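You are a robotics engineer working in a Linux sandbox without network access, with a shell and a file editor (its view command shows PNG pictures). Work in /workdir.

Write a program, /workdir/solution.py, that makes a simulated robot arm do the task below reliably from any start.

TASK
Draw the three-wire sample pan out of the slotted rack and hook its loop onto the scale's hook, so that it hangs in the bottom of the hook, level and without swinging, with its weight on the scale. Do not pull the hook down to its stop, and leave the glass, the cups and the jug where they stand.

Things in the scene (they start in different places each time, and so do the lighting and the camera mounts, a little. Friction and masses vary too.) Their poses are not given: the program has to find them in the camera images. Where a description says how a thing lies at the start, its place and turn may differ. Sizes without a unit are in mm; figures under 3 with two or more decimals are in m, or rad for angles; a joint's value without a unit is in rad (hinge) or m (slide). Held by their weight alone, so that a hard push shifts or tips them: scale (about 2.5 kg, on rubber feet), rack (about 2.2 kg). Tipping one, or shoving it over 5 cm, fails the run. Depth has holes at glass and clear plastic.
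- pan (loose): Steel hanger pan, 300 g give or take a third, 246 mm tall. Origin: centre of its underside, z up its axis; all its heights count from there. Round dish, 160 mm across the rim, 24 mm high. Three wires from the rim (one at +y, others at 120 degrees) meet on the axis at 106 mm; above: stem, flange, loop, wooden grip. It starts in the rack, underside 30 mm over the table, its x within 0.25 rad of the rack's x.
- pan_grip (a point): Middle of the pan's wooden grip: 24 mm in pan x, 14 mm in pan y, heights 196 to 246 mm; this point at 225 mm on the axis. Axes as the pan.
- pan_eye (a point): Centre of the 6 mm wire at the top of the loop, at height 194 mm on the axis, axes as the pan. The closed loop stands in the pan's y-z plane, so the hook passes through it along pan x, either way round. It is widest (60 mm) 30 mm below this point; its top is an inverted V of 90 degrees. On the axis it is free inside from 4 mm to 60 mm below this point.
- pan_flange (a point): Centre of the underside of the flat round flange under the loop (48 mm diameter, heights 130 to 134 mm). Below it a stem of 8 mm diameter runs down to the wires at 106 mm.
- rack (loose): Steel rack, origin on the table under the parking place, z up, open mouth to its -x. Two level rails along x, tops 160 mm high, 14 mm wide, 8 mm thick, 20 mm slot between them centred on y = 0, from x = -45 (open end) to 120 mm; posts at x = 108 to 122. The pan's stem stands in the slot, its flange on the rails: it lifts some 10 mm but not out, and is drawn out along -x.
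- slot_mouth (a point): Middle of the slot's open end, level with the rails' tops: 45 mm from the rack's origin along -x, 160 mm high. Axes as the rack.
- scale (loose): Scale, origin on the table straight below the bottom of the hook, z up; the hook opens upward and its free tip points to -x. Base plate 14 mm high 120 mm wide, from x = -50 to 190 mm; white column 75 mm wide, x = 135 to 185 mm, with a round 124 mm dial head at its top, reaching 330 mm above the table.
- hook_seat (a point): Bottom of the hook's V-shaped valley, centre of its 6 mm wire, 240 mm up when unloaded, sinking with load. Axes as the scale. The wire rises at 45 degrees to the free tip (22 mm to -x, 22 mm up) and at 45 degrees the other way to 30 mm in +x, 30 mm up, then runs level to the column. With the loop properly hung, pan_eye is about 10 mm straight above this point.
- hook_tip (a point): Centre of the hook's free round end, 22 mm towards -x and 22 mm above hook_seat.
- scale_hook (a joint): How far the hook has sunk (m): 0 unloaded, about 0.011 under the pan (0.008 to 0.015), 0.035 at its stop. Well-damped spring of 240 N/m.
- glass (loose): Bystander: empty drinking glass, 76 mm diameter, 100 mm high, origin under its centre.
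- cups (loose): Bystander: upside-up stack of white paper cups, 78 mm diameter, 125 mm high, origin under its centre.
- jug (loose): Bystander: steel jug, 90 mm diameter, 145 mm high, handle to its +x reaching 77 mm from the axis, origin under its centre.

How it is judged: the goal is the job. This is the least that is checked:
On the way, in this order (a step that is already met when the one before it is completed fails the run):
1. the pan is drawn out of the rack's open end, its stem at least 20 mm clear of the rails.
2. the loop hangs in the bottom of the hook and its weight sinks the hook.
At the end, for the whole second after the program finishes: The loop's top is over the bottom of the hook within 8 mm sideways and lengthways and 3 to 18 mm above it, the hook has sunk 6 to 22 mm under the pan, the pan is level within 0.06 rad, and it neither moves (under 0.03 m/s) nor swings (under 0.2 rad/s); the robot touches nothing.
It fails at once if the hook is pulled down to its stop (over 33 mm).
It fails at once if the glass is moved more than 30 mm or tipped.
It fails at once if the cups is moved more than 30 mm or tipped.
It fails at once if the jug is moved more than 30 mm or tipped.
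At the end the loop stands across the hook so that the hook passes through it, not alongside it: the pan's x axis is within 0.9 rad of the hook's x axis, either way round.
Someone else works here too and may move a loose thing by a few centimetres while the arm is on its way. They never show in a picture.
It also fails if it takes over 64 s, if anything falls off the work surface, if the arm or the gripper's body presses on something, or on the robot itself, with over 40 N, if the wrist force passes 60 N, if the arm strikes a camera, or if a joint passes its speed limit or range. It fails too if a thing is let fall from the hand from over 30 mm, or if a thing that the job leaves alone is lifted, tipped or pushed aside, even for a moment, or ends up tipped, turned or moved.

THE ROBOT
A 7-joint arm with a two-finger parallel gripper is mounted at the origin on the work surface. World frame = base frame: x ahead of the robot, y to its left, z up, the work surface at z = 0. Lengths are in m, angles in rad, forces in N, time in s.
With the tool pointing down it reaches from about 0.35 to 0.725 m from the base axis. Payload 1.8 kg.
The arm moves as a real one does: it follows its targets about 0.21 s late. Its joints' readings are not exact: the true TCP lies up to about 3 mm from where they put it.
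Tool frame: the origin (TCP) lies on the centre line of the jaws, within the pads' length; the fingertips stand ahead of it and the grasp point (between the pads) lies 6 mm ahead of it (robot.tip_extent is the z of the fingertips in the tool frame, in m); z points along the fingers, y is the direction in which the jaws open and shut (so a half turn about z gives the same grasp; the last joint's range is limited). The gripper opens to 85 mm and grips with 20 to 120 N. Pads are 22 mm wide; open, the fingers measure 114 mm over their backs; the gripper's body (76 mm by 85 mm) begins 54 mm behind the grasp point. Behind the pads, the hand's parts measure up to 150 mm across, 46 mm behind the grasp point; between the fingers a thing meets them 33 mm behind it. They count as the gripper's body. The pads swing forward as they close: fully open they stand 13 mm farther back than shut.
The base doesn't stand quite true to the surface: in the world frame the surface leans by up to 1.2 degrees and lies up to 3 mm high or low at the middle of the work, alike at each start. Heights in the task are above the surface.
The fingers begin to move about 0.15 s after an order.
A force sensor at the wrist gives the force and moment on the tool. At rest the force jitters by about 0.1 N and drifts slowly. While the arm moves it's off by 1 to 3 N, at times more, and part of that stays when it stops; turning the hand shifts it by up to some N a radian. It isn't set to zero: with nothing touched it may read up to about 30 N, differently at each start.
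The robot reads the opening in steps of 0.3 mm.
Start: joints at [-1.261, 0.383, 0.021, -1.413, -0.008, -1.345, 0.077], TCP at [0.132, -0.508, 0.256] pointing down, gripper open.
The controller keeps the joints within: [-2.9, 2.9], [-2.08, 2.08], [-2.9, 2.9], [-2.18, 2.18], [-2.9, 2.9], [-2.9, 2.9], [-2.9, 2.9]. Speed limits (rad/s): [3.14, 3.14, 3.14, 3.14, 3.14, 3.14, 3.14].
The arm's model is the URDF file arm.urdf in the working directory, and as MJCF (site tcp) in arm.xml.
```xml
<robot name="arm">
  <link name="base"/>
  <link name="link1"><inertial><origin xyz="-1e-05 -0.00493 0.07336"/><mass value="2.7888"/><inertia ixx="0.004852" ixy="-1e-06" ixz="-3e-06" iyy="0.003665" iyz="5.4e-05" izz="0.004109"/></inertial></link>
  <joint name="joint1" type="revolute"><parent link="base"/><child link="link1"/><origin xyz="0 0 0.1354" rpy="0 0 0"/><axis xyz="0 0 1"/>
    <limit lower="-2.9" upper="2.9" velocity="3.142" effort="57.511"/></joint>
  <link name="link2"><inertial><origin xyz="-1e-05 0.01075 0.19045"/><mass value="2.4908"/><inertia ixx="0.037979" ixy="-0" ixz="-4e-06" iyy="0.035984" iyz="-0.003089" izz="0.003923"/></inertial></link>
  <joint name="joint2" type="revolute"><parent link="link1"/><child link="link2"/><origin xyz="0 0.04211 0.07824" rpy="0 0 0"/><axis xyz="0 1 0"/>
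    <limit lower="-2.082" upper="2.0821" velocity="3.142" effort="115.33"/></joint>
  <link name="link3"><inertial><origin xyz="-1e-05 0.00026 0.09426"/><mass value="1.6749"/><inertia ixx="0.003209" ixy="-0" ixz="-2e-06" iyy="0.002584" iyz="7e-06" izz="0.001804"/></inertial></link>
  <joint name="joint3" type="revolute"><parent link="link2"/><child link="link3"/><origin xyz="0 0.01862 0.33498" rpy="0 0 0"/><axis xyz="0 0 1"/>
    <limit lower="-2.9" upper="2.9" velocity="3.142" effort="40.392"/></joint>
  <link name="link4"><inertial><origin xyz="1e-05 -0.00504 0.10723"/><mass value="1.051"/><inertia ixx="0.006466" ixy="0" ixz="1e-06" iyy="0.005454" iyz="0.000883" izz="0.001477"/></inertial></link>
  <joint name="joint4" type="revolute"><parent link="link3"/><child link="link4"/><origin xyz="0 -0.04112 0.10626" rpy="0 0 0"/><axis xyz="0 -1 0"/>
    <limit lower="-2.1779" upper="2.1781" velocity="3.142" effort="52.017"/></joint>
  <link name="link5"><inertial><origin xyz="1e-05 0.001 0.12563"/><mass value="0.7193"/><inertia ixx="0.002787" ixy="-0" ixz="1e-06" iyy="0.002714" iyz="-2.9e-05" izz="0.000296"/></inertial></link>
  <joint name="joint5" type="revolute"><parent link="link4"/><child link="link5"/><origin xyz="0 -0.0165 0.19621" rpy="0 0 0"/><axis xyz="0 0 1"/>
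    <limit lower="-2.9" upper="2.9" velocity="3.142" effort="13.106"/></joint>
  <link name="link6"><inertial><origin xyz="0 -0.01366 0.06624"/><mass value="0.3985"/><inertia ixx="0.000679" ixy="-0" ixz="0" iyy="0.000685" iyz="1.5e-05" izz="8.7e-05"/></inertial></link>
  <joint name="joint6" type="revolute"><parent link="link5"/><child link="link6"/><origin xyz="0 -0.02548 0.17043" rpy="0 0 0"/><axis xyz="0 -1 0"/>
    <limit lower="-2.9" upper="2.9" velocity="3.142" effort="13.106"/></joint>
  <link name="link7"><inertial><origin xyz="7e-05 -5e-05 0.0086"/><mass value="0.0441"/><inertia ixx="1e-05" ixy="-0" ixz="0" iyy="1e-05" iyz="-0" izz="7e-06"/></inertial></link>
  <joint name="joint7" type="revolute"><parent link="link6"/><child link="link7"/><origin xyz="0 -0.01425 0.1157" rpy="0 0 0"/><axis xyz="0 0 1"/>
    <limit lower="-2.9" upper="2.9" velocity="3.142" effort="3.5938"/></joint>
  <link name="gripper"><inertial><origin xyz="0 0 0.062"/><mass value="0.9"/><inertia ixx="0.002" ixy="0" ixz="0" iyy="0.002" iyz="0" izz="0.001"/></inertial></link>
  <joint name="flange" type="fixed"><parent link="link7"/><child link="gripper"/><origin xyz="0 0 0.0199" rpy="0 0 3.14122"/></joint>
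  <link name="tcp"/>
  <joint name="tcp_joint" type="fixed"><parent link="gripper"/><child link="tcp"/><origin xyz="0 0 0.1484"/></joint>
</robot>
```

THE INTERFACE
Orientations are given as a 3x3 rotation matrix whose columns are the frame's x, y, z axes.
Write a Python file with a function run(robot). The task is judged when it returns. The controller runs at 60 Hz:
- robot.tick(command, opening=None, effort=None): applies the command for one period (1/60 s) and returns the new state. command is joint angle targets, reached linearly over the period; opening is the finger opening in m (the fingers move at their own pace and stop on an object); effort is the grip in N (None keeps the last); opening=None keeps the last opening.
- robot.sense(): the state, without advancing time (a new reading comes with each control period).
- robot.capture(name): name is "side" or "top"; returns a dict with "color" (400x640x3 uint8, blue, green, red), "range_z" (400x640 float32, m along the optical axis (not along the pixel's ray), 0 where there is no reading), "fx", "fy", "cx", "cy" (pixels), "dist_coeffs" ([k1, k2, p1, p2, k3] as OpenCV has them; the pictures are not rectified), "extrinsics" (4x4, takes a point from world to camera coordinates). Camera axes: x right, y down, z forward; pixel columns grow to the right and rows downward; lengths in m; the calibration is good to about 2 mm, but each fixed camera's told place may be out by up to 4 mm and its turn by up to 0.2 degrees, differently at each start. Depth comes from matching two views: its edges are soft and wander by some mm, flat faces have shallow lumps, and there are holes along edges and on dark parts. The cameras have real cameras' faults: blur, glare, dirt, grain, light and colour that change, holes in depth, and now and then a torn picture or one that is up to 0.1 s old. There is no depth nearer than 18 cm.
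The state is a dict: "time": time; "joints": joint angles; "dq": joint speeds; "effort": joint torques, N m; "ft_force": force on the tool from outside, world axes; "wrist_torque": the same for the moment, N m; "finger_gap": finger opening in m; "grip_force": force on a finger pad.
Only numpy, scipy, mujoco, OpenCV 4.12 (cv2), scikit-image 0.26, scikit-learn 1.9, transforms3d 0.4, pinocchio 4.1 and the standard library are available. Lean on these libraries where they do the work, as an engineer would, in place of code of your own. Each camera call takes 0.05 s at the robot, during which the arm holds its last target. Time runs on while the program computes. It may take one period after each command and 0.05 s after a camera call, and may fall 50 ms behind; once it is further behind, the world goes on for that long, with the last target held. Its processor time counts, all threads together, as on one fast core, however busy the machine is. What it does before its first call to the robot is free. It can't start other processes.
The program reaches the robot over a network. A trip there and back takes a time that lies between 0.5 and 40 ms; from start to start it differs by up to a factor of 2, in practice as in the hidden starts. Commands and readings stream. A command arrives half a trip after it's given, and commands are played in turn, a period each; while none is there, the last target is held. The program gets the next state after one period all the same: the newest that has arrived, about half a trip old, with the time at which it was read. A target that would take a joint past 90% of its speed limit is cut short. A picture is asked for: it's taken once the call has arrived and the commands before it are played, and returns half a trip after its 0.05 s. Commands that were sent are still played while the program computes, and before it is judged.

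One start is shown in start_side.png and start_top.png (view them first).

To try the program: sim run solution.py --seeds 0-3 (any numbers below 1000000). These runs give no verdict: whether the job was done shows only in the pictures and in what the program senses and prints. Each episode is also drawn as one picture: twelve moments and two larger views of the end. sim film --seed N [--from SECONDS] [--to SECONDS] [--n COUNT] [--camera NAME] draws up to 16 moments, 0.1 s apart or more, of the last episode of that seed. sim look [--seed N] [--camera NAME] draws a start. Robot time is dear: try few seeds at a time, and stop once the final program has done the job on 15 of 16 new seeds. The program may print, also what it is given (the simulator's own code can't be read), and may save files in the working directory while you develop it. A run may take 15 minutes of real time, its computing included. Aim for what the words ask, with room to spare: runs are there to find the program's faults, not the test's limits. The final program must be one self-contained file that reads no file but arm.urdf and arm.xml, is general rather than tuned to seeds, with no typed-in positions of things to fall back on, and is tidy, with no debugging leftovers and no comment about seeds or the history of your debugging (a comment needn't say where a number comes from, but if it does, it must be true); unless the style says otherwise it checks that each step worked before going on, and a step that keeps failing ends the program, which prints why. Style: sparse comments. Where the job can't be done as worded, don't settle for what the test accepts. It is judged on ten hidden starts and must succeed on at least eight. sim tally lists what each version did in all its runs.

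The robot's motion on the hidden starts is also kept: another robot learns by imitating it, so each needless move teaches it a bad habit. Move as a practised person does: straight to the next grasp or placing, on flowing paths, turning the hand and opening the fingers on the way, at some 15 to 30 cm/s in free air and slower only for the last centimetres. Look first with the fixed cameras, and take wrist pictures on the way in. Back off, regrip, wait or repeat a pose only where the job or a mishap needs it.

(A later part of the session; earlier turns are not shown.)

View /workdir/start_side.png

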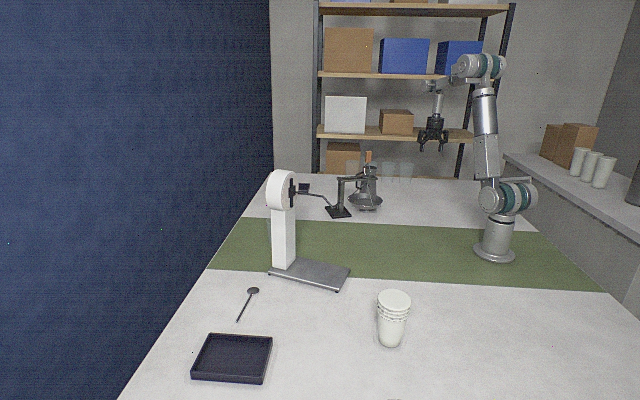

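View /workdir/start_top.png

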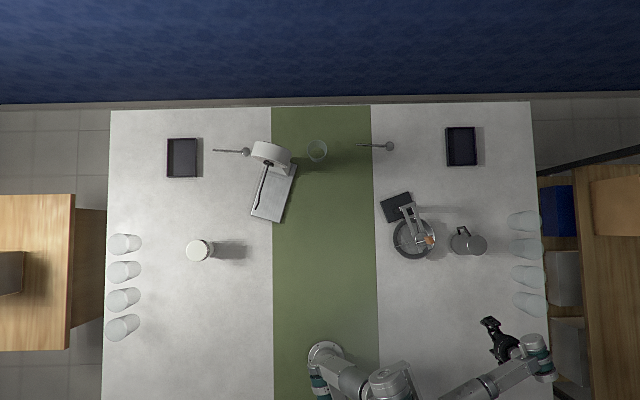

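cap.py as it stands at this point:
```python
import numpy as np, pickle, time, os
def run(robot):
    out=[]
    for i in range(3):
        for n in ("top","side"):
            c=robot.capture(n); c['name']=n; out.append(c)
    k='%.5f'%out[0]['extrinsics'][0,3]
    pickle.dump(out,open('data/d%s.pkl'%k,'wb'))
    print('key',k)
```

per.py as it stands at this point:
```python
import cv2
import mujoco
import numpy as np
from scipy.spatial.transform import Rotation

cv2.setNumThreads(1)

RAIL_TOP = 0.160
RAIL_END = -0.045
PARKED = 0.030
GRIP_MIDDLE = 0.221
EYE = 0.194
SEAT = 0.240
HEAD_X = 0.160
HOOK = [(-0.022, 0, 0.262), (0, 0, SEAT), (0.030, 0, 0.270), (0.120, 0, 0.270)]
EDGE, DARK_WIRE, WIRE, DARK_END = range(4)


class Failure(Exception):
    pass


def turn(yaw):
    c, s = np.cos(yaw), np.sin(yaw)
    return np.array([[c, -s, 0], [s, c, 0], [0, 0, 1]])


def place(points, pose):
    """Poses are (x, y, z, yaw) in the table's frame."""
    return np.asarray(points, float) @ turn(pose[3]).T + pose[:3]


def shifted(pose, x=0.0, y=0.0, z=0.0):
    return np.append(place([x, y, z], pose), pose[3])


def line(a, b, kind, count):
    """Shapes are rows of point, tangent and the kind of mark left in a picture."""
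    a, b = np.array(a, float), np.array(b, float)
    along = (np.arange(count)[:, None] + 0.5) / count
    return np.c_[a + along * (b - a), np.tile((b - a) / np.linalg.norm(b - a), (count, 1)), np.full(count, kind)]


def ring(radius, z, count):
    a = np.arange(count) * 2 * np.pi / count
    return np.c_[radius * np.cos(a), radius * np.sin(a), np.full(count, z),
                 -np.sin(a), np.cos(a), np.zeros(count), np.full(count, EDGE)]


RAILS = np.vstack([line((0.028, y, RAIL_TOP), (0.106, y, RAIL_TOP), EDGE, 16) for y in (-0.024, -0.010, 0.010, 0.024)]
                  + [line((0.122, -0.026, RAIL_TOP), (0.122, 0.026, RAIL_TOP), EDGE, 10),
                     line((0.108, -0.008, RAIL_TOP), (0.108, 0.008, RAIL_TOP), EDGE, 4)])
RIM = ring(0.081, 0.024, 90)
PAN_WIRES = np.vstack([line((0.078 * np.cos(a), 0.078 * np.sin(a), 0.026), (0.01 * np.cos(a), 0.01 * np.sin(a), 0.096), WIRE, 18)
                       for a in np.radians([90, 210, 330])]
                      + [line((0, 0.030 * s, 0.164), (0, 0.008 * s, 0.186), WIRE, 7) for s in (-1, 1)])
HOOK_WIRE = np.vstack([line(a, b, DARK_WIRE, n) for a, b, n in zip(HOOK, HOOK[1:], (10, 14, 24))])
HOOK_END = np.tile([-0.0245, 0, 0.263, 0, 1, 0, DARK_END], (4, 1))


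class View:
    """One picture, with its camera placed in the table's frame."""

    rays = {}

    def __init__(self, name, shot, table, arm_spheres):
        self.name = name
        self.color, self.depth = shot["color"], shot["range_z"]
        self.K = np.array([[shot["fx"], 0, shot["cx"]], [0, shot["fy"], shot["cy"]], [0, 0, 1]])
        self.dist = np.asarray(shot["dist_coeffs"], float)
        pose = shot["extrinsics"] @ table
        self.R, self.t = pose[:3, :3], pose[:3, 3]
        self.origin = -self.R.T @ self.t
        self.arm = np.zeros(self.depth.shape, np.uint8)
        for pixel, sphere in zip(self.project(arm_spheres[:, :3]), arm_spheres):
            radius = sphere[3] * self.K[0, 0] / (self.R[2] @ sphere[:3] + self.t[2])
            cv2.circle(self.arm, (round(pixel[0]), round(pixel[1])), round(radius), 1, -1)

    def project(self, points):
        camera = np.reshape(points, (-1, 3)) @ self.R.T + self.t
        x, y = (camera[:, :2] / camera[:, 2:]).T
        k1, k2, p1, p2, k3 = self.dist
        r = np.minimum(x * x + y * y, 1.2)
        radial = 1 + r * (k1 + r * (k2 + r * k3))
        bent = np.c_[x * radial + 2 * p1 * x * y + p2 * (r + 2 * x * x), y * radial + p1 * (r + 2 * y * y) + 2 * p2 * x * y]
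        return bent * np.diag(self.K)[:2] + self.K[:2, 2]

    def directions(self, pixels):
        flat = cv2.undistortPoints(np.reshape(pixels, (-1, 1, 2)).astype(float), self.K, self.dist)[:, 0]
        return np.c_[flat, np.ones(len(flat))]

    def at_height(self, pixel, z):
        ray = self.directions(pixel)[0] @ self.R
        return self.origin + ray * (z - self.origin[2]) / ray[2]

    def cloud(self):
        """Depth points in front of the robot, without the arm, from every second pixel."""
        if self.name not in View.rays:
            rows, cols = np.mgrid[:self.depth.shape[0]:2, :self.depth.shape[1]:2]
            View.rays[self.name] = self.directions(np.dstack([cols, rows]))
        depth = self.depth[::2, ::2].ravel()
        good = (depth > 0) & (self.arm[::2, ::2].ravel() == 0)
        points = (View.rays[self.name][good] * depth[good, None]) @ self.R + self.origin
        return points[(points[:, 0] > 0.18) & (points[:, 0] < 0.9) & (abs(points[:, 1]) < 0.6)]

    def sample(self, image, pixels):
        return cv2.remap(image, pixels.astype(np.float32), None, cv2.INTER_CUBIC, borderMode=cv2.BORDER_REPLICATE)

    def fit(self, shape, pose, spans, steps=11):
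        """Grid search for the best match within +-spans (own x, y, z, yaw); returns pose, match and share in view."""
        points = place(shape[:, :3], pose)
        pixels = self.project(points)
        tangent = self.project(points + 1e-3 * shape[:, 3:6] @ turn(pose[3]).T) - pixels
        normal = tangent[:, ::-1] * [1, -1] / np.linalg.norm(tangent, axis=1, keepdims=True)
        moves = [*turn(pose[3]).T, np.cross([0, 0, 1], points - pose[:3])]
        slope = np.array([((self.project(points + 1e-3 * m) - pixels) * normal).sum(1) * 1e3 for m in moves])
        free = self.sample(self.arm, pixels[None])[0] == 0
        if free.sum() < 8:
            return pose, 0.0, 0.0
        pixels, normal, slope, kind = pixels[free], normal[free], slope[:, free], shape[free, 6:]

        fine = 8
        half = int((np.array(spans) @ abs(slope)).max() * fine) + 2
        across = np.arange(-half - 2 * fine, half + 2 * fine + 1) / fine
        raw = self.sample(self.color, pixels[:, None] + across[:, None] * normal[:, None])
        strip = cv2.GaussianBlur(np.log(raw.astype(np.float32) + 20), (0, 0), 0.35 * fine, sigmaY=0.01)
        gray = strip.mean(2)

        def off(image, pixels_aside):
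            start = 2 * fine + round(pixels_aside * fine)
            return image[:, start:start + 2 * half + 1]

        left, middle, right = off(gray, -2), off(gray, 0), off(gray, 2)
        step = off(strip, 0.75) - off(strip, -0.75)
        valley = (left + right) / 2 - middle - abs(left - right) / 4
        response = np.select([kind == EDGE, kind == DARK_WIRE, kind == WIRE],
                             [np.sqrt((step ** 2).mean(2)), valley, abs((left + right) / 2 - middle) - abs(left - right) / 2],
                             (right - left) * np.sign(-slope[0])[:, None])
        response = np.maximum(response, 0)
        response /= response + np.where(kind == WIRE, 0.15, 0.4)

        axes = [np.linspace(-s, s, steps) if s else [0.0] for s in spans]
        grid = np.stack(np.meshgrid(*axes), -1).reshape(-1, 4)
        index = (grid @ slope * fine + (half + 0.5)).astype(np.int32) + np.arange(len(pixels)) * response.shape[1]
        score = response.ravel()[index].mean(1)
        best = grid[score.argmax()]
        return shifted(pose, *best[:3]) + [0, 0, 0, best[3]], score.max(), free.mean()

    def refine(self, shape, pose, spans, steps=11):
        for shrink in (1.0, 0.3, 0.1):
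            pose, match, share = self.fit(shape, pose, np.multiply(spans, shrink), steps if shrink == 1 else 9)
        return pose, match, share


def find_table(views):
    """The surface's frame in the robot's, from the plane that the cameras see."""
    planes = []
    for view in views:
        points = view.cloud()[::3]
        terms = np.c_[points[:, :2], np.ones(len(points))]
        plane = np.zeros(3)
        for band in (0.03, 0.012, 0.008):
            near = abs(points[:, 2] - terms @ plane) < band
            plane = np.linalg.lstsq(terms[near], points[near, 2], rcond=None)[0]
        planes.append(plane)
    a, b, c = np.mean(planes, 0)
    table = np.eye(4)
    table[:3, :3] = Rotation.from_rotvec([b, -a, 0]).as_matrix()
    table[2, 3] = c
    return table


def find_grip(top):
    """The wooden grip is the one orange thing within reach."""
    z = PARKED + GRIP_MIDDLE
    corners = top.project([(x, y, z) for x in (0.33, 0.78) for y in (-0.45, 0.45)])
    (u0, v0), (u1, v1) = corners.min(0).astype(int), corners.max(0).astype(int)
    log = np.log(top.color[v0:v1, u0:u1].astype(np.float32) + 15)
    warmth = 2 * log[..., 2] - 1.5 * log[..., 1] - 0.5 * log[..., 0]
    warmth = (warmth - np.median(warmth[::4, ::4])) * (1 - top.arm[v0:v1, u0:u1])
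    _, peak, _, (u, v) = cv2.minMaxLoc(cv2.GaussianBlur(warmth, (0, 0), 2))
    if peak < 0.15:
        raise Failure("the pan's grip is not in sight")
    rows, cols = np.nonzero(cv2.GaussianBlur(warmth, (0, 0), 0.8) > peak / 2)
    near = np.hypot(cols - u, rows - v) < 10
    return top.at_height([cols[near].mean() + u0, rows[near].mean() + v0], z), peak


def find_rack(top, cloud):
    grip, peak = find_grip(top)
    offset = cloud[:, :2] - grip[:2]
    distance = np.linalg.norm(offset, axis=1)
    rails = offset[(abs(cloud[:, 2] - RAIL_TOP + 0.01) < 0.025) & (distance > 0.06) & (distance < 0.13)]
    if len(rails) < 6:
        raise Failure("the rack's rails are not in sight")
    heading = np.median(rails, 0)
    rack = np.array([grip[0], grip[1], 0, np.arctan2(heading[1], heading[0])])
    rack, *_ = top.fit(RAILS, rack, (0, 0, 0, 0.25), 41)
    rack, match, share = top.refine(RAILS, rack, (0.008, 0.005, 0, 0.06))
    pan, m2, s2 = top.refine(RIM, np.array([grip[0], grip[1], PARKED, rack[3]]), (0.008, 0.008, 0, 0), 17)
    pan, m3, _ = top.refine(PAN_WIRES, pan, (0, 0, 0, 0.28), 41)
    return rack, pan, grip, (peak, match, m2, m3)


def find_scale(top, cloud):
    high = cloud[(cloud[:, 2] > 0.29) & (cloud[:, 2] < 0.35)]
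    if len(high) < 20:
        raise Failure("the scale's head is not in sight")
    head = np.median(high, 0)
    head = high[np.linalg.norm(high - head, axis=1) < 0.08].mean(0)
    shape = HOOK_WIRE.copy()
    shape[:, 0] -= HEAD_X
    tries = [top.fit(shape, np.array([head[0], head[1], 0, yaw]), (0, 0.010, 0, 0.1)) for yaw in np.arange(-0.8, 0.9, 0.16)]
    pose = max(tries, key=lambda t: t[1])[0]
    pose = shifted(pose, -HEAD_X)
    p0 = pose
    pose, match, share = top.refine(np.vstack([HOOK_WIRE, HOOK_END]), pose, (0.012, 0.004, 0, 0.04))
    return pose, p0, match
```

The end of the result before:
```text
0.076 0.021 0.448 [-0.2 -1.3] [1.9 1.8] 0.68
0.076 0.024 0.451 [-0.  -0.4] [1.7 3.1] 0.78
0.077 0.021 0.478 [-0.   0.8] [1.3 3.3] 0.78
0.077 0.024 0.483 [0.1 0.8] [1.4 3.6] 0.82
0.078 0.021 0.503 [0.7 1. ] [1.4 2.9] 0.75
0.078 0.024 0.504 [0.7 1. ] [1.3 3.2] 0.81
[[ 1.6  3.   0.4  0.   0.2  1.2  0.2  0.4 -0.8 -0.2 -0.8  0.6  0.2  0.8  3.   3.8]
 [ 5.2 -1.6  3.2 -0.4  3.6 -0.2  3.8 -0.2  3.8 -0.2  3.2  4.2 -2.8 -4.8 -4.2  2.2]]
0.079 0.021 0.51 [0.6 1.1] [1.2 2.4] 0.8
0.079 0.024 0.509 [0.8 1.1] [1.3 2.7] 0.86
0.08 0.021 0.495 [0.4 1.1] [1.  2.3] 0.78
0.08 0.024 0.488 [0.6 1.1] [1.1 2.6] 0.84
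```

```bash
cd /workdir; sed -i 's/RIM = ring(0.081, 0.024, 90)/RIM = ring(0.079, 0.022, 90)/; s/GRIP_MIDDLE = 0.221/GRIP_MIDDLE = 0.230/; s/HEAD_X = 0.160/HEAD_X = 0.155/' per.py
cat > arm.py <<'E'

PERIOD = 1 / 60
GRASP = 0.227 + 0.006


def smooth(u):
    u = np.clip(u, 0, 1)
    return u ** 3 * (10 - 15 * u + 6 * u * u)


class Arm:
    """Streams a downward-pointing TCP pose that is the sum of overlapping smooth strokes."""

    def __init__(self, robot):
        self.robot = robot
        self.model = MODEL
        self.data = mujoco.MjData(MODEL)
        self.state = robot.sense()
        self.q = self.state["joints"].copy()
        self.log = []
        self.set_table(np.eye(4))

    def set_table(self, table):
        self.table = table
        position, rotation = self.forward(self.q)
        self.base = np.append(position, np.arctan2(rotation[1, 0], rotation[0, 0]))
        self.lean = Rotation.from_matrix(rotation @ self.down(self.base[3]).T).as_rotvec()
        self.goal = self.base.copy()
        self.strokes = []
        self.clock = 0.0

    @staticmethod
    def down(yaw):
        return turn(yaw) * [1, -1, -1]

    def forward(self, q):
        self.data.qpos[:] = q
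        mujoco.mj_kinematics(self.model, self.data)
        R = self.table[:3, :3]
        return (self.data.site_xpos[0] - self.table[:3, 3]) @ R, R.T @ self.data.site_xmat[0].reshape(3, 3)

    def solve(self, pose):
        wanted = Rotation.from_rotvec(self.lean * (1 - smooth(self.clock))).as_matrix() @ self.down(pose[3])
        jacobian = np.zeros((6, 7))
        free = [0, 1, 3, 4, 5, 6]
        for _ in range(2):
            position, rotation = self.forward(self.q)
            mujoco.mj_comPos(self.model, self.data)
            mujoco.mj_jacSite(self.model, self.data, jacobian[:3], jacobian[3:], 0)
            error = np.array([pose[:3] - position, Rotation.from_matrix(wanted @ rotation.T).as_rotvec()])
            J = jacobian[:, free]
            change = J.T @ np.linalg.solve(J @ J.T + 1e-5 * np.eye(6), (error @ self.table[:3, :3].T).ravel())
            self.q[free] += np.clip(change, -0.02, 0.02)
        self.q = np.clip(self.q, *(self.model.jnt_range.T * 0.995))

    def spheres(self):
        tcp, rotation = self.forward(self.state["joints"])
        joints = (self.data.xpos - self.table[:3, 3]) @ self.table[:3, :3]
        chain = [joints[2], joints[3], joints[4], joints[6], joints[7], tcp - 0.07 * rotation[:, 2]]
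        balls = [np.c_[np.linspace(a, b, 7), np.full(7, r)] for a, b, r in zip(chain, chain[1:], (0.08, 0.075, 0.06, 0.048, 0.048))]
        reach = self.state["finger_gap"] / 2
        fingers = [(0, s * y, z) for s in (-1, 1) for y, z in ((reach + 0.005, 0.012), (reach + 0.01, -0.015), (reach + 0.025, -0.04))]
        return np.vstack(balls + [np.c_[tcp + fingers @ rotation.T, np.full(6, 0.018)]])

    def look(self, name):
        shot = self.robot.capture(name)
        self.state = self.robot.sense()
        SHOTS.append((name, shot, self.spheres(), self.state['time'], self.tcp(), TAG[0]))
        return View(name, shot, self.table, self.spheres())

    def tcp(self):
        return self.forward(self.state["joints"])[0]

    def force(self):
        return self.state["ft_force"] @ self.table[:3, :3]

    def stroke(self, target, duration, delay=0.0):
        change = target - self.goal
        self.strokes.append((self.clock + delay, duration, lambda u: change * smooth(u)))
        self.goal = self.goal + change

    def nudge(self, change):
        self.base[:3] += change
        self.goal[:3] += change

    def pose(self):
        return self.base + sum(path(min(max((self.clock - start) / duration, 0), 1)) for start, duration, path in self.strokes)

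    def remaining(self):
        return max([start + duration - self.clock for start, duration, _ in self.strokes], default=0.0)

    def step(self, opening=None, effort=None):
        self.clock += PERIOD
        p = self.pose()
        self.solve(p)
        self.state = self.robot.tick(self.q.copy(), opening, effort)
        s = self.state
        self.log.append((TAG[0], np.r_[s['time'], p, self.tcp(), self.force(), s['wrist_torque'], s['finger_gap'], s['grip_force']]))

    def wait(self, seconds, **grip):
        for _ in range(round(seconds / PERIOD)):
            self.step(**grip)

MODEL = mujoco.MjModel.from_xml_path("arm.xml")
SHOTS = []
TAG = ['']
E
cat > exp.py <<'E'
import pickle
np.set_printoptions(precision=1,suppress=True,linewidth=200)
def see(arm):
    top=arm.look('top');cl=top.cloud();r=[]
    try: rack,pan,grip,m=find_rack(top,cl)
    except Exception as e: rack=pan=grip=None
    try: sc,_,m2=find_scale(top,cl)
    except Exception as e: sc=None
    print(TAG[0],round(arm.state['time'],2),arm.tcp()*1e3,None if rack is None else (pan*1e3,round(m[1],2)),None if sc is None else (sc*1e3,round(m2,2)))
    return rack,pan,grip,sc
def run(robot):
    arm=Arm(robot)
    try: go(arm)
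    finally:
        k='%.5f'%SHOTS[0][1]['extrinsics'][0,3];print('key',k)
        pickle.dump(dict(shots=SHOTS,log=arm.log,table=arm.table),open('data/d%s.pkl'%k,'wb'))
def go(arm):
    arm.set_table(find_table([arm.look('top'),arm.look('side')]))
    print(arm.base)
    rack,pan,grip,sc=see(arm)
    off=np.round((arm.base[3]-pan[3]+1.2)/np.pi)*np.pi
    def H(p,x=0,y=0,z=0): return shifted(p,x,y,z)+[0,0,GRASP,off]
    TAG[0]='go'
    up=arm.goal.copy();up[2]=.34
    arm.stroke(up,1.0);arm.stroke(H(pan,-.1,0,.077),2.5)
    while arm.remaining()>0: arm.wait(.5,opening=.05);see(arm)
    arm.wait(.3);rack,pan,grip,sc=see(arm)
    pan[:2]=(pan[:2]+grip[:2])/2
    TAG[0]='hover';arm.stroke(H(pan,0,0,.06),1);arm.wait(1.2);see(arm);arm.look('side')
    TAG[0]='down';arm.stroke(H(pan),1);arm.wait(1.3);see(arm);arm.look('side')
    TAG[0]='close';arm.wait(1.2,opening=0,effort=60)
    TAG[0]='lift';p=pan.copy();p[3]=rack[3];arm.stroke(H(p,0,0,.005),.5);arm.wait(1)
    TAG[0]='draw';arm.stroke(H(p,-.135,0,.005),1.5);arm.wait(1.7)
    TAG[0]='up';arm.stroke(H(p,-.135,0,.14),1.2);arm.wait(1.3);see(arm)
    TAG[0]='carry';arm.stroke(H(sc,-.13,0,.17),2.2)
    while arm.remaining()>0: arm.wait(.6);see(arm)
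    TAG[0]='pre';arm.stroke(H(sc,-.07,0,.10),1);arm.wait(1.4);s2=see(arm)[3];arm.look('side')
    if np.linalg.norm((s2-sc)[:2])>.01: sc=s2
    TAG[0]='in';arm.stroke(H(sc,0,0,.10),1);arm.wait(1.3);see(arm);arm.look('side')
    TAG[0]='lower';arm.stroke(H(sc,0,0,.07),.8);arm.wait(1.5)
    TAG[0]='slow'
    f0=np.mean([l[1][8:11] for l in arm.log[-15:]],0)
    for i in range(240):
        arm.nudge([0,0,-.012/60]);arm.step()
        if np.mean([l[1][10] for l in arm.log[-5:]])-f0[2]>2: break
    TAG[0]='rest';arm.wait(1);arm.look('top');arm.look('side')
    g=arm.goal.copy()
    for d in ((.004,0),(-.004,0),(0,0),(0,.004),(0,-.004),(0,0)):
        TAG[0]='probe%s'%(d,);arm.stroke(shifted(g-[0,0,0,off],*d)+[0,0,0,off],1);arm.wait(1.5)
    TAG[0]='open';arm.wait(1.2,opening=.04)
    TAG[0]='away';arm.stroke(arm.goal+[0,0,.08,0],1);arm.wait(1.2)
    for i in range(20): arm.look('side');arm.wait(.05)
    arm.look('top')
E
cat > go.sh <<'E'
sim run $1 --seeds $2 > out.txt; python - <<'P'
import re,os
t=open('out.txt').read()
for s,k in re.findall(r'seed (\d+):.*?key (\S+)',t,re.S): os.rename(f'data/d{k}.pkl',f'data/r{s}.pkl')
P
cat out.txt
E
cat per.py arm.py exp.py > e1.py; bash go.sh e1.py 0-3
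```

```text
seed 0: stopped at 35.65 s: the program stopped with an error, or used up its computing time (35.65 s)
  peaks (forces smoothed over 0.04 s; joint_speed as a share of its limit): {'wrist_N': 6.36, 'joint_speed': 0.48}
  printed:
    Traceback (most recent call last):
      File "/workdir/e1.py", line 340, in run
        pickle.dump(dict(shots=SHOTS,log=arm.log,table=arm.table),open('data/d%s.pkl'%k,'wb'))
        ~~~~~~~~~~~^^^^^^^^^^^^^^^^^^^^^^^^^^^^^^^^^^^^^^^^^^^^^^^^^^^^^^^^^^^^^^^^^^^^^^^^^^^
    OSError: [Errno 27] File too large
    [ 0.1 -0.5  0.3 -1.3]
     0.23 [ 140.8 -509.   256. ] (array([600.2, 188.5,  30. , 341.7]), np.float64(0.39)) (array([ 595.4, -302.7,    0. , -341. ]), np.float64(0.75))
    go 0.81 [ 151.1 -492.2  279.3] (array([600.4, 189. ,  30. , 342.6]), np.float64(0.39)) (array([ 595.9, -302.9,    0. , -342. ]), np.float64(0.75))
    go 1.39 [ 226.  -362.6  337.2] (array([599.9, 189. ,  30. , 343.1]), np.float64(0.39)) (array([ 596. , -302.7,    0. , -340. ]), np.float64(0.75))
    go 1.98 [ 352.2 -130.6  341.4] (array([600. , 189. ,  30. , 343.8]), np.float64(0.39)) (array([ 595.9, -302.6,    0. , -343. ]), np.float64(0.75))
    go 2.56 [461.1  72.8 342.3] (array([600.5, 189.2,  30. , 344.6]), np.float64(0.39)) (array([ 595.2, -302.6,    0. , -339. ]), np.float64(0.75))
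    go 3.14 [501.9 153.5 340.7] (array([600.6, 189.1,  30. , 325.3]), np.float64(0.39)) (array([ 595.4, -302.8,    0. , -341. ]), np.float64(0.75))
    go 3.72 [506.3 153.7 340.1] (array([600.3, 189.2,  30. , 333.8]), np.float64(0.4)) (array([ 595.7, -302.7,    0. , -342. ]), np.float64(0.75))
    go 4.1 [506.1 154.6 340.1] (array([600.7, 189.1,  30. , 332.7]), np.float64(0.39)) (array([ 594.8, -302.3,    0. , -340. ]), np.float64(0.75))
    hover 5.38 [599.6 190.1 323. ] (array([  491.2,  -414.8,    30. , -2644.8]), np.float64(0.16)) (array([ 595. , -302.3,    0. , -341. ]), np.float64(0.76))
    down 6.85 [600.6 190.3 263.4] (array([  490. ,  -414.6,    30. , -2678.6]), np.float64(0.16)) (array([ 595.5, -302.5,    0. , -343. ]), np.float64(0.76))
    up 12.21 [467.  167.1 401.5] None (array([ 595.6, -302.6,    0. , -340. ]), np.float64(0.75))
    carry 12.89 [468.9 139.5 402.9] None (array([ 596.3, -302.9,    0. , -341. ]), np.float64(0.75))
    carry 13.57 [471.  -26.2 403.1] None (array([ 595.8, -302.6,    0. , -341. ]), np.float64(0.75))
    carry 14.26 [ 467.7 -215.   403.7] None (array([ 596.4, -302.9,    0. , -341. ]), np.float64(0.7))
    carry 14.94 [ 472.3 -258.1  403. ] None (array([ 595.4, -302.7,    0. , -341. ]), np.float64(0.75))
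    pre 16.43 [ 528.8 -278.9  333.3] None (array([ 610.4, -310.4,    0. , -314. ]), np.float64(0.43))
    in 17.88 [ 610.5 -310.3  332.9] None (array([ 587.3, -297.6,    0. , -284. ]), np.float64(0.09))
    key -0.01425
seed 1: stopped at 4.05 s: the program stopped with an error, or used up its computing time (4.05 s)
  peaks (forces smoothed over 0.04 s; joint_speed as a share of its limit): {'wrist_N': 2.96, 'joint_speed': 0.3}
  printed:
    Traceback (most recent call last):
      File "/workdir/e1.py", line 337, in run
        try: go(arm)
             ~~^^^^^
      File "/workdir/e1.py", line 352, in go
        pan[:2]=(pan[:2]+grip[:2])/2
                 ~~~^^^^
    TypeError: 'NoneType' object is not subscriptable
    [ 0.1 -0.5  0.3 -1.3]
     0.21 [ 140.7 -508.9  250.9] (array([ 678.6, -188.9,   30. , -124.5]), np.float64(0.52)) (array([597.3, 305.3,   0. , 308. ]), np.float64(0.57))
    go 0.78 [ 152.5 -500.1  274.3] (array([ 678.4, -188.9,   30. , -146.1]), np.float64(0.57)) (array([603., 307.,   0., 314.]), np.float64(0.58))
    go 1.37 [ 240.2 -435.1  335.4] (array([ 678.4, -189.1,   30. , -143.7]), np.float64(0.57)) (array([597.8, 305.4,   0. , 308. ]), np.float64(0.57))
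    go 1.94 [ 391.4 -319.8  343.6] (array([ 678.4, -188.9,   30. , -141.8]), np.float64(0.57)) (array([597.6, 305.4,   0. , 307. ]), np.float64(0.57))
    go 2.52 [ 526.7 -215.3  343.7] (array([ 678.7, -188.7,   30. , -121.7]), np.float64(0.52)) (array([597.2, 305.5,   0. , 305. ]), np.float64(0.57))
    go 3.09 [ 577.2 -175.9  340.6] None (array([597.1, 305. ,   0. , 308. ]), np.float64(0.57))
    go 3.67 [ 579.  -177.4  340.1] None (array([603. , 306.7,   0. , 314. ]), np.float64(0.58))
    go 4.04 [ 579.3 -176.7  340. ] None (array([602.9, 307.1,   0. , 310. ]), np.float64(0.58))
    key 0.00792
seed 2: stopped at 35.57 s: the program stopped with an error, or used up its computing time (35.57 s)
  peaks (forces smoothed over 0.04 s; joint_speed as a share of its limit): {'wrist_N': 7.68, 'joint_speed': 0.58}
  printed:
    Traceback (most recent call last):
      File "/workdir/e1.py", line 340, in run
        pickle.dump(dict(shots=SHOTS,log=arm.log,table=arm.table),open('data/d%s.pkl'%k,'wb'))
        ~~~~~~~~~~~^^^^^^^^^^^^^^^^^^^^^^^^^^^^^^^^^^^^^^^^^^^^^^^^^^^^^^^^^^^^^^^^^^^^^^^^^^^
    OSError: [Errno 27] File too large
    [ 0.1 -0.5  0.3 -1.3]
     0.22 [ 141.7 -509.1  250.9] (array([ 511.8,  184.7,   30. , -347.6]), np.float64(0.56)) (array([ 602.5, -171.4,    0. , -283. ]), np.float64(0.75))
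    go 0.79 [ 149.5 -491.5  276.4] (array([ 511.7,  184.8,   30. , -344. ]), np.float64(0.57)) (array([ 602.1, -171.1,    0. , -286. ]), np.float64(0.75))
    go 1.37 [ 206.2 -348.6  337.4] (array([ 511.6,  184.5,   30. , -354.4]), np.float64(0.57)) (array([ 602.4, -171.3,    0. , -283. ]), np.float64(0.75))
    go 1.94 [305.6 -97.5 342.4] (array([ 511.5,  184.7,   30. , -347. ]), np.float64(0.56)) (array([ 603. , -171.4,    0. , -286. ]), np.float64(0.75))
    go 2.52 [384.5 128.1 342.1] (array([ 511.7,  184.7,   30. , -345.2]), np.float64(0.56)) (array([ 602.3, -171.4,    0. , -285. ]), np.float64(0.76))
    go 3.1 [414.1 216.5 340.5] (array([ 511.9,  184.6,   30. , -352.1]), np.float64(0.57)) (array([ 602.4, -171.3,    0. , -282. ]), np.float64(0.75))
    go 3.68 [418.  218.4 340. ] (array([ 511.7,  184.5,   30. , -340.7]), np.float64(0.57)) (array([ 600.3, -170.7,    0. , -284. ]), np.float64(0.75))
    go 4.06 [417.9 218.7 340. ] (array([ 511.6,  184.7,   30. , -353.6]), np.float64(0.56)) (array([ 601.1, -170.9,    0. , -286. ]), np.float64(0.75))
    hover 5.33 [510.8 185.9 323.3] (array([  536.9,  -444.8,    30. , -2445.2]), np.float64(0.2)) (array([ 602.3, -171.5,    0. , -283. ]), np.float64(0.75))
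    down 6.78 [511.5 185.9 263.4] (array([  526.9,  -444.5,    30. , -2146.9]), np.float64(0.2)) (array([ 602.5, -171.4,    0. , -285. ]), np.float64(0.76))
    up 12.14 [382.6 227.9 401.3] (array([  531. ,  -446.3,    30. , -2130.3]), np.float64(0.18)) (array([ 601.5, -171.1,    0. , -283. ]), np.float64(0.75))
    carry 12.82 [391.  204.1 403.2] (array([  539.3,  -446.4,    30. , -2320.8]), np.float64(0.2)) (array([ 601.6, -171. ,    0. , -284. ]), np.float64(0.75))
    carry 13.5 [425.8  61.3 403. ] None (array([ 602.7, -171.2,    0. , -288. ]), np.float64(0.75))
    carry 14.18 [463.  -99.5 403.2] (array([  537.5,  -444.2,    30. , -1746.1]), np.float64(0.18)) (array([ 603.3, -171.4,    0. , -286. ]), np.float64(0.72))
    carry 14.85 [ 475.3 -133.7  403. ] (array([  530.7,  -447.3,    30. , -2039.4]), np.float64(0.19)) (array([ 601.6, -170.9,    0. , -284. ]), np.float64(0.74))
    pre 16.32 [ 533.7 -150.9  333. ] (array([  536.7,  -443.2,    30. , -1779.2]), np.float64(0.2)) (array([ 585.1, -167. ,    0. , -275. ]), np.float64(0.72))
    in 17.78 [ 585.  -166.9  333. ] (array([  530. ,  -444.6,    30. , -2419.4]), np.float64(0.19)) (array([ 617.6, -110.4,    0. , -614. ]), np.float64(0.18))
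    key -0.02962
seed 3: stopped at 35.77 s: the program stopped with an error, or used up its computing time (35.77 s)
  peaks (forces smoothed over 0.04 s; joint_speed as a share of its limit): {'wrist_N': 6.45, 'joint_speed': 0.45}; upsets: ['scale was moved 25 mm at 18.5 s']
  printed:
    Traceback (most recent call last):
      File "/workdir/e1.py", line 340, in run
        pickle.dump(dict(shots=SHOTS,log=arm.log,table=arm.table),open('data/d%s.pkl'%k,'wb'))
        ~~~~~~~~~~~^^^^^^^^^^^^^^^^^^^^^^^^^^^^^^^^^^^^^^^^^^^^^^^^^^^^^^^^^^^^^^^^^^^^^^^^^^^
    OSError: [Errno 27] File too large
    [ 0.1 -0.5  0.3 -1.3]
     0.23 [ 141.3 -509.9  251.2] (array([ 583.6, -293.6,   30. , -251.7]), np.float64(0.62)) (array([597., 335.,   0.,  52.]), np.float64(0.68))
    go 0.81 [ 150.9 -503.3  275.5] (array([ 583.9, -294.3,   30. , -258.3]), np.float64(0.62)) (array([596.4, 335.2,   0. ,  50. ]), np.float64(0.68))
    go 1.39 [ 221.5 -455.3  335. ] (array([ 583.7, -293.8,   30. , -252.2]), np.float64(0.62)) (array([596.9, 335. ,   0. ,  51. ]), np.float64(0.68))
    go 1.97 [ 339.4 -370.5  343.1] (array([ 583.3, -294.6,   30. , -237. ]), np.float64(0.62)) (array([596.6, 335.2,   0. ,  48. ]), np.float64(0.68))
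    go 2.55 [ 445.6 -295.   343.4] (array([ 583.2, -294.5,   30. , -245.4]), np.float64(0.62)) (array([597.3, 335.1,   0. ,  51. ]), np.float64(0.68))
    go 3.13 [ 484.8 -270.   340.1] (array([ 582.8, -294.1,   30. , -252.7]), np.float64(0.61)) (array([596.8, 335.2,   0. ,  52. ]), np.float64(0.68))
    go 3.72 [ 486.1 -269.7  339.9] (array([ 583.2, -294.3,   30. , -248.8]), np.float64(0.61)) (array([596.6, 335. ,   0. ,  51. ]), np.float64(0.68))
    go 4.1 [ 486.5 -268.9  340. ] (array([ 582.3, -294.6,   30. , -262.6]), np.float64(0.61)) (array([596.3, 335.1,   0. ,  50. ]), np.float64(0.68))
    hover 5.38 [ 581.9 -292.9  323. ] None (array([596.5, 335.1,   0. ,  50. ]), np.float64(0.68))
    down 6.84 [ 582.6 -293.2  263.4] None (array([596.8, 335.2,   0. ,  49. ]), np.float64(0.68))
    up 12.2 [ 450.  -261.7  401.5] None (array([597.1, 335.1,   0. ,  52. ]), np.float64(0.68))
    carry 12.88 [ 453.6 -221.6  403. ] None (array([596.8, 335.2,   0. ,  50. ]), np.float64(0.68))
    carry 13.56 [462.4  15.9 403.6] None (array([596.6, 335.2,   0. ,  50. ]), np.float64(0.68))
    carry 14.24 [463.8 266.4 403.7] (array([452.8, 257.3,  30. , 423. ]), np.float64(0.16)) (array([596.6, 335. ,   0. ,  52. ]), np.float64(0.66))
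    carry 14.92 [466.9 326.9 403.1] (array([ 417.6,  331.7,   30. , -846.9]), np.float64(0.21)) (array([596.9, 335.2,   0. ,  52. ]), np.float64(0.68))
    pre 16.4 [526.  331.8 332.9] None (array([595.4, 335.2,   0. ,  49. ]), np.float64(0.64))
    in 17.86 [596.2 335.4 333. ] (array([631.5, 327.6,  30. , 163.3]), np.float64(0.24)) (array([596.1, 335.2,   0. ,  49. ]), np.float64(0.7))
    key -0.00380
seed 0 drawn, picture: /workdir/pics/film_24_0.png
seed 1 drawn, picture: /workdir/pics/film_24_1.png
seed 2 drawn, picture: /workdir/pics/film_24_2.png
seed 3 drawn, picture: /workdir/pics/film_24_3.png
4 run
```

View /workdir/pics/film_24_3.png

```bash
cd /workdir; ls -la data | head -12; ulimit -f; sim film --seed 3 --from 17.8 --to 19.4 --n 12; sim tally
```

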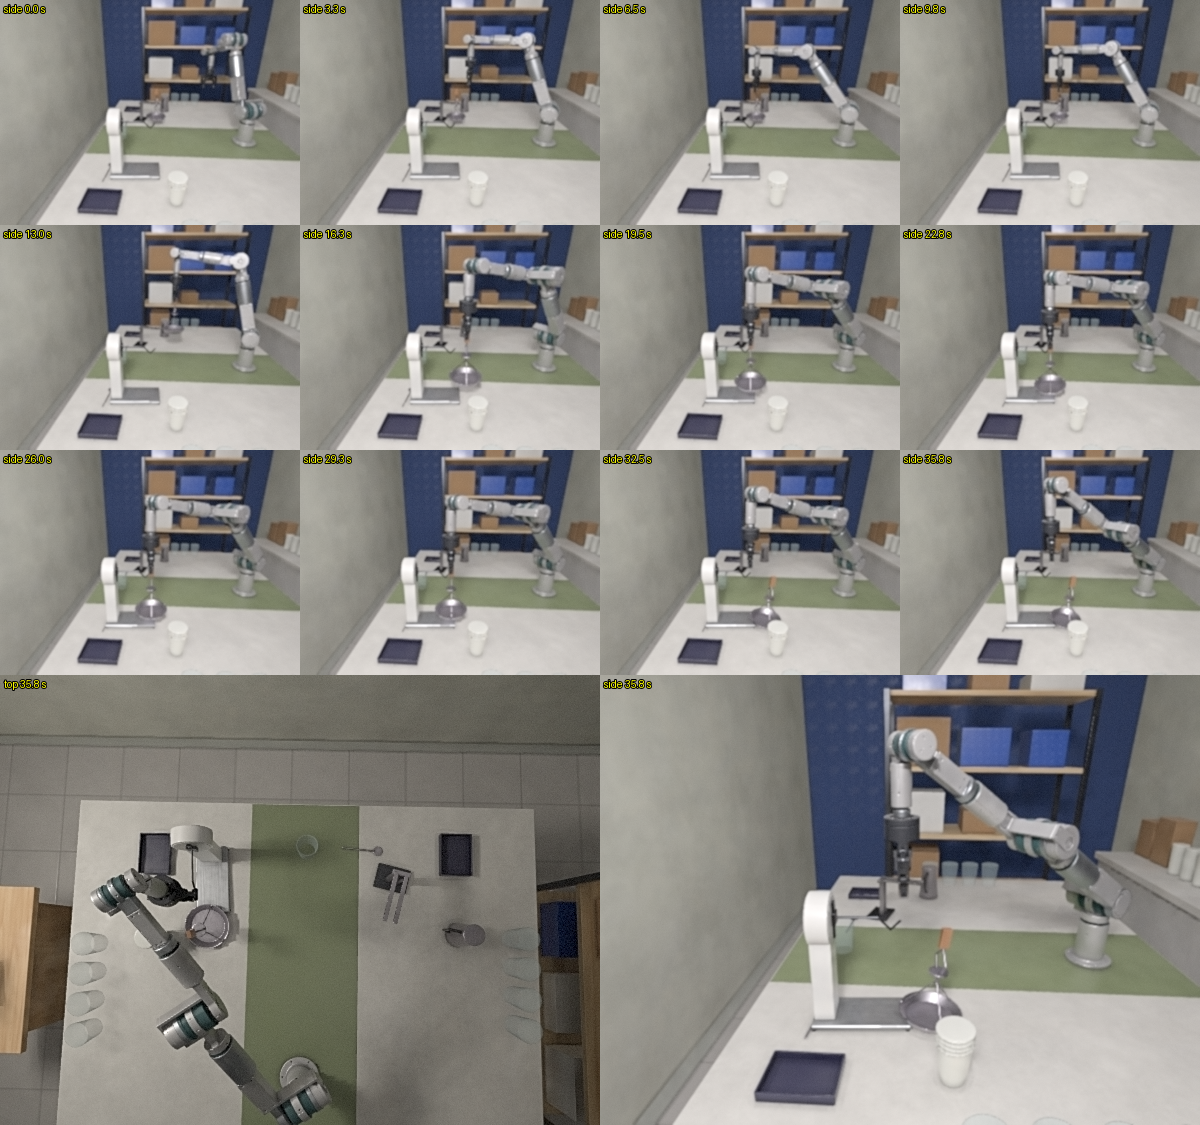

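```text
total 382232
drwxr-xr-x 2 agent agent     4096 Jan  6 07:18 .
drwxr-xr-x 4 agent agent     4096 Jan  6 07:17 ..
-rw-r--r-- 1 agent agent 67108864 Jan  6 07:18 r0.pkl
-rw-r--r-- 1 agent agent 17970490 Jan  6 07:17 r1.pkl
-rw-r--r-- 1 agent agent 67108864 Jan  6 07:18 r2.pkl
-rw-r--r-- 1 agent agent 67108864 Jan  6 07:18 r3.pkl
-rw-r--r-- 1 agent agent 10754559 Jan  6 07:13 s0.pkl
-rw-r--r-- 1 agent agent 10754559 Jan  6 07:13 s1.pkl
-rw-r--r-- 1 agent agent 10754559 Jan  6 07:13 s10.pkl
-rw-r--r-- 1 agent agent 10754559 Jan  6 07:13 s11.pkl
-rw-r--r-- 1 agent agent 10754559 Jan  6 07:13 s12.pkl
unlimited
picture: /workdir/pics/part_0_3.png
version 1, cap.py: 4 runs, on seeds 0-3; peak wrist force 0 N, highest fall 0 mm, largest shift of a thing to be left alone 0 mm
version 2, cap.py: 16 runs, on seeds 0-15; peak wrist force 0 N, highest fall 0 mm, largest shift of a thing to be left alone 0 mm
version 3, e1.py: 4 runs, on seeds 0-3; peak wrist force 8 N, highest fall 20 mm, largest shift of a thing to be left alone 0 mm
The program as it stands hasn't run.
```

View /workdir/pics/part_0_3.png

View /workdir/pics/film_24_2.png

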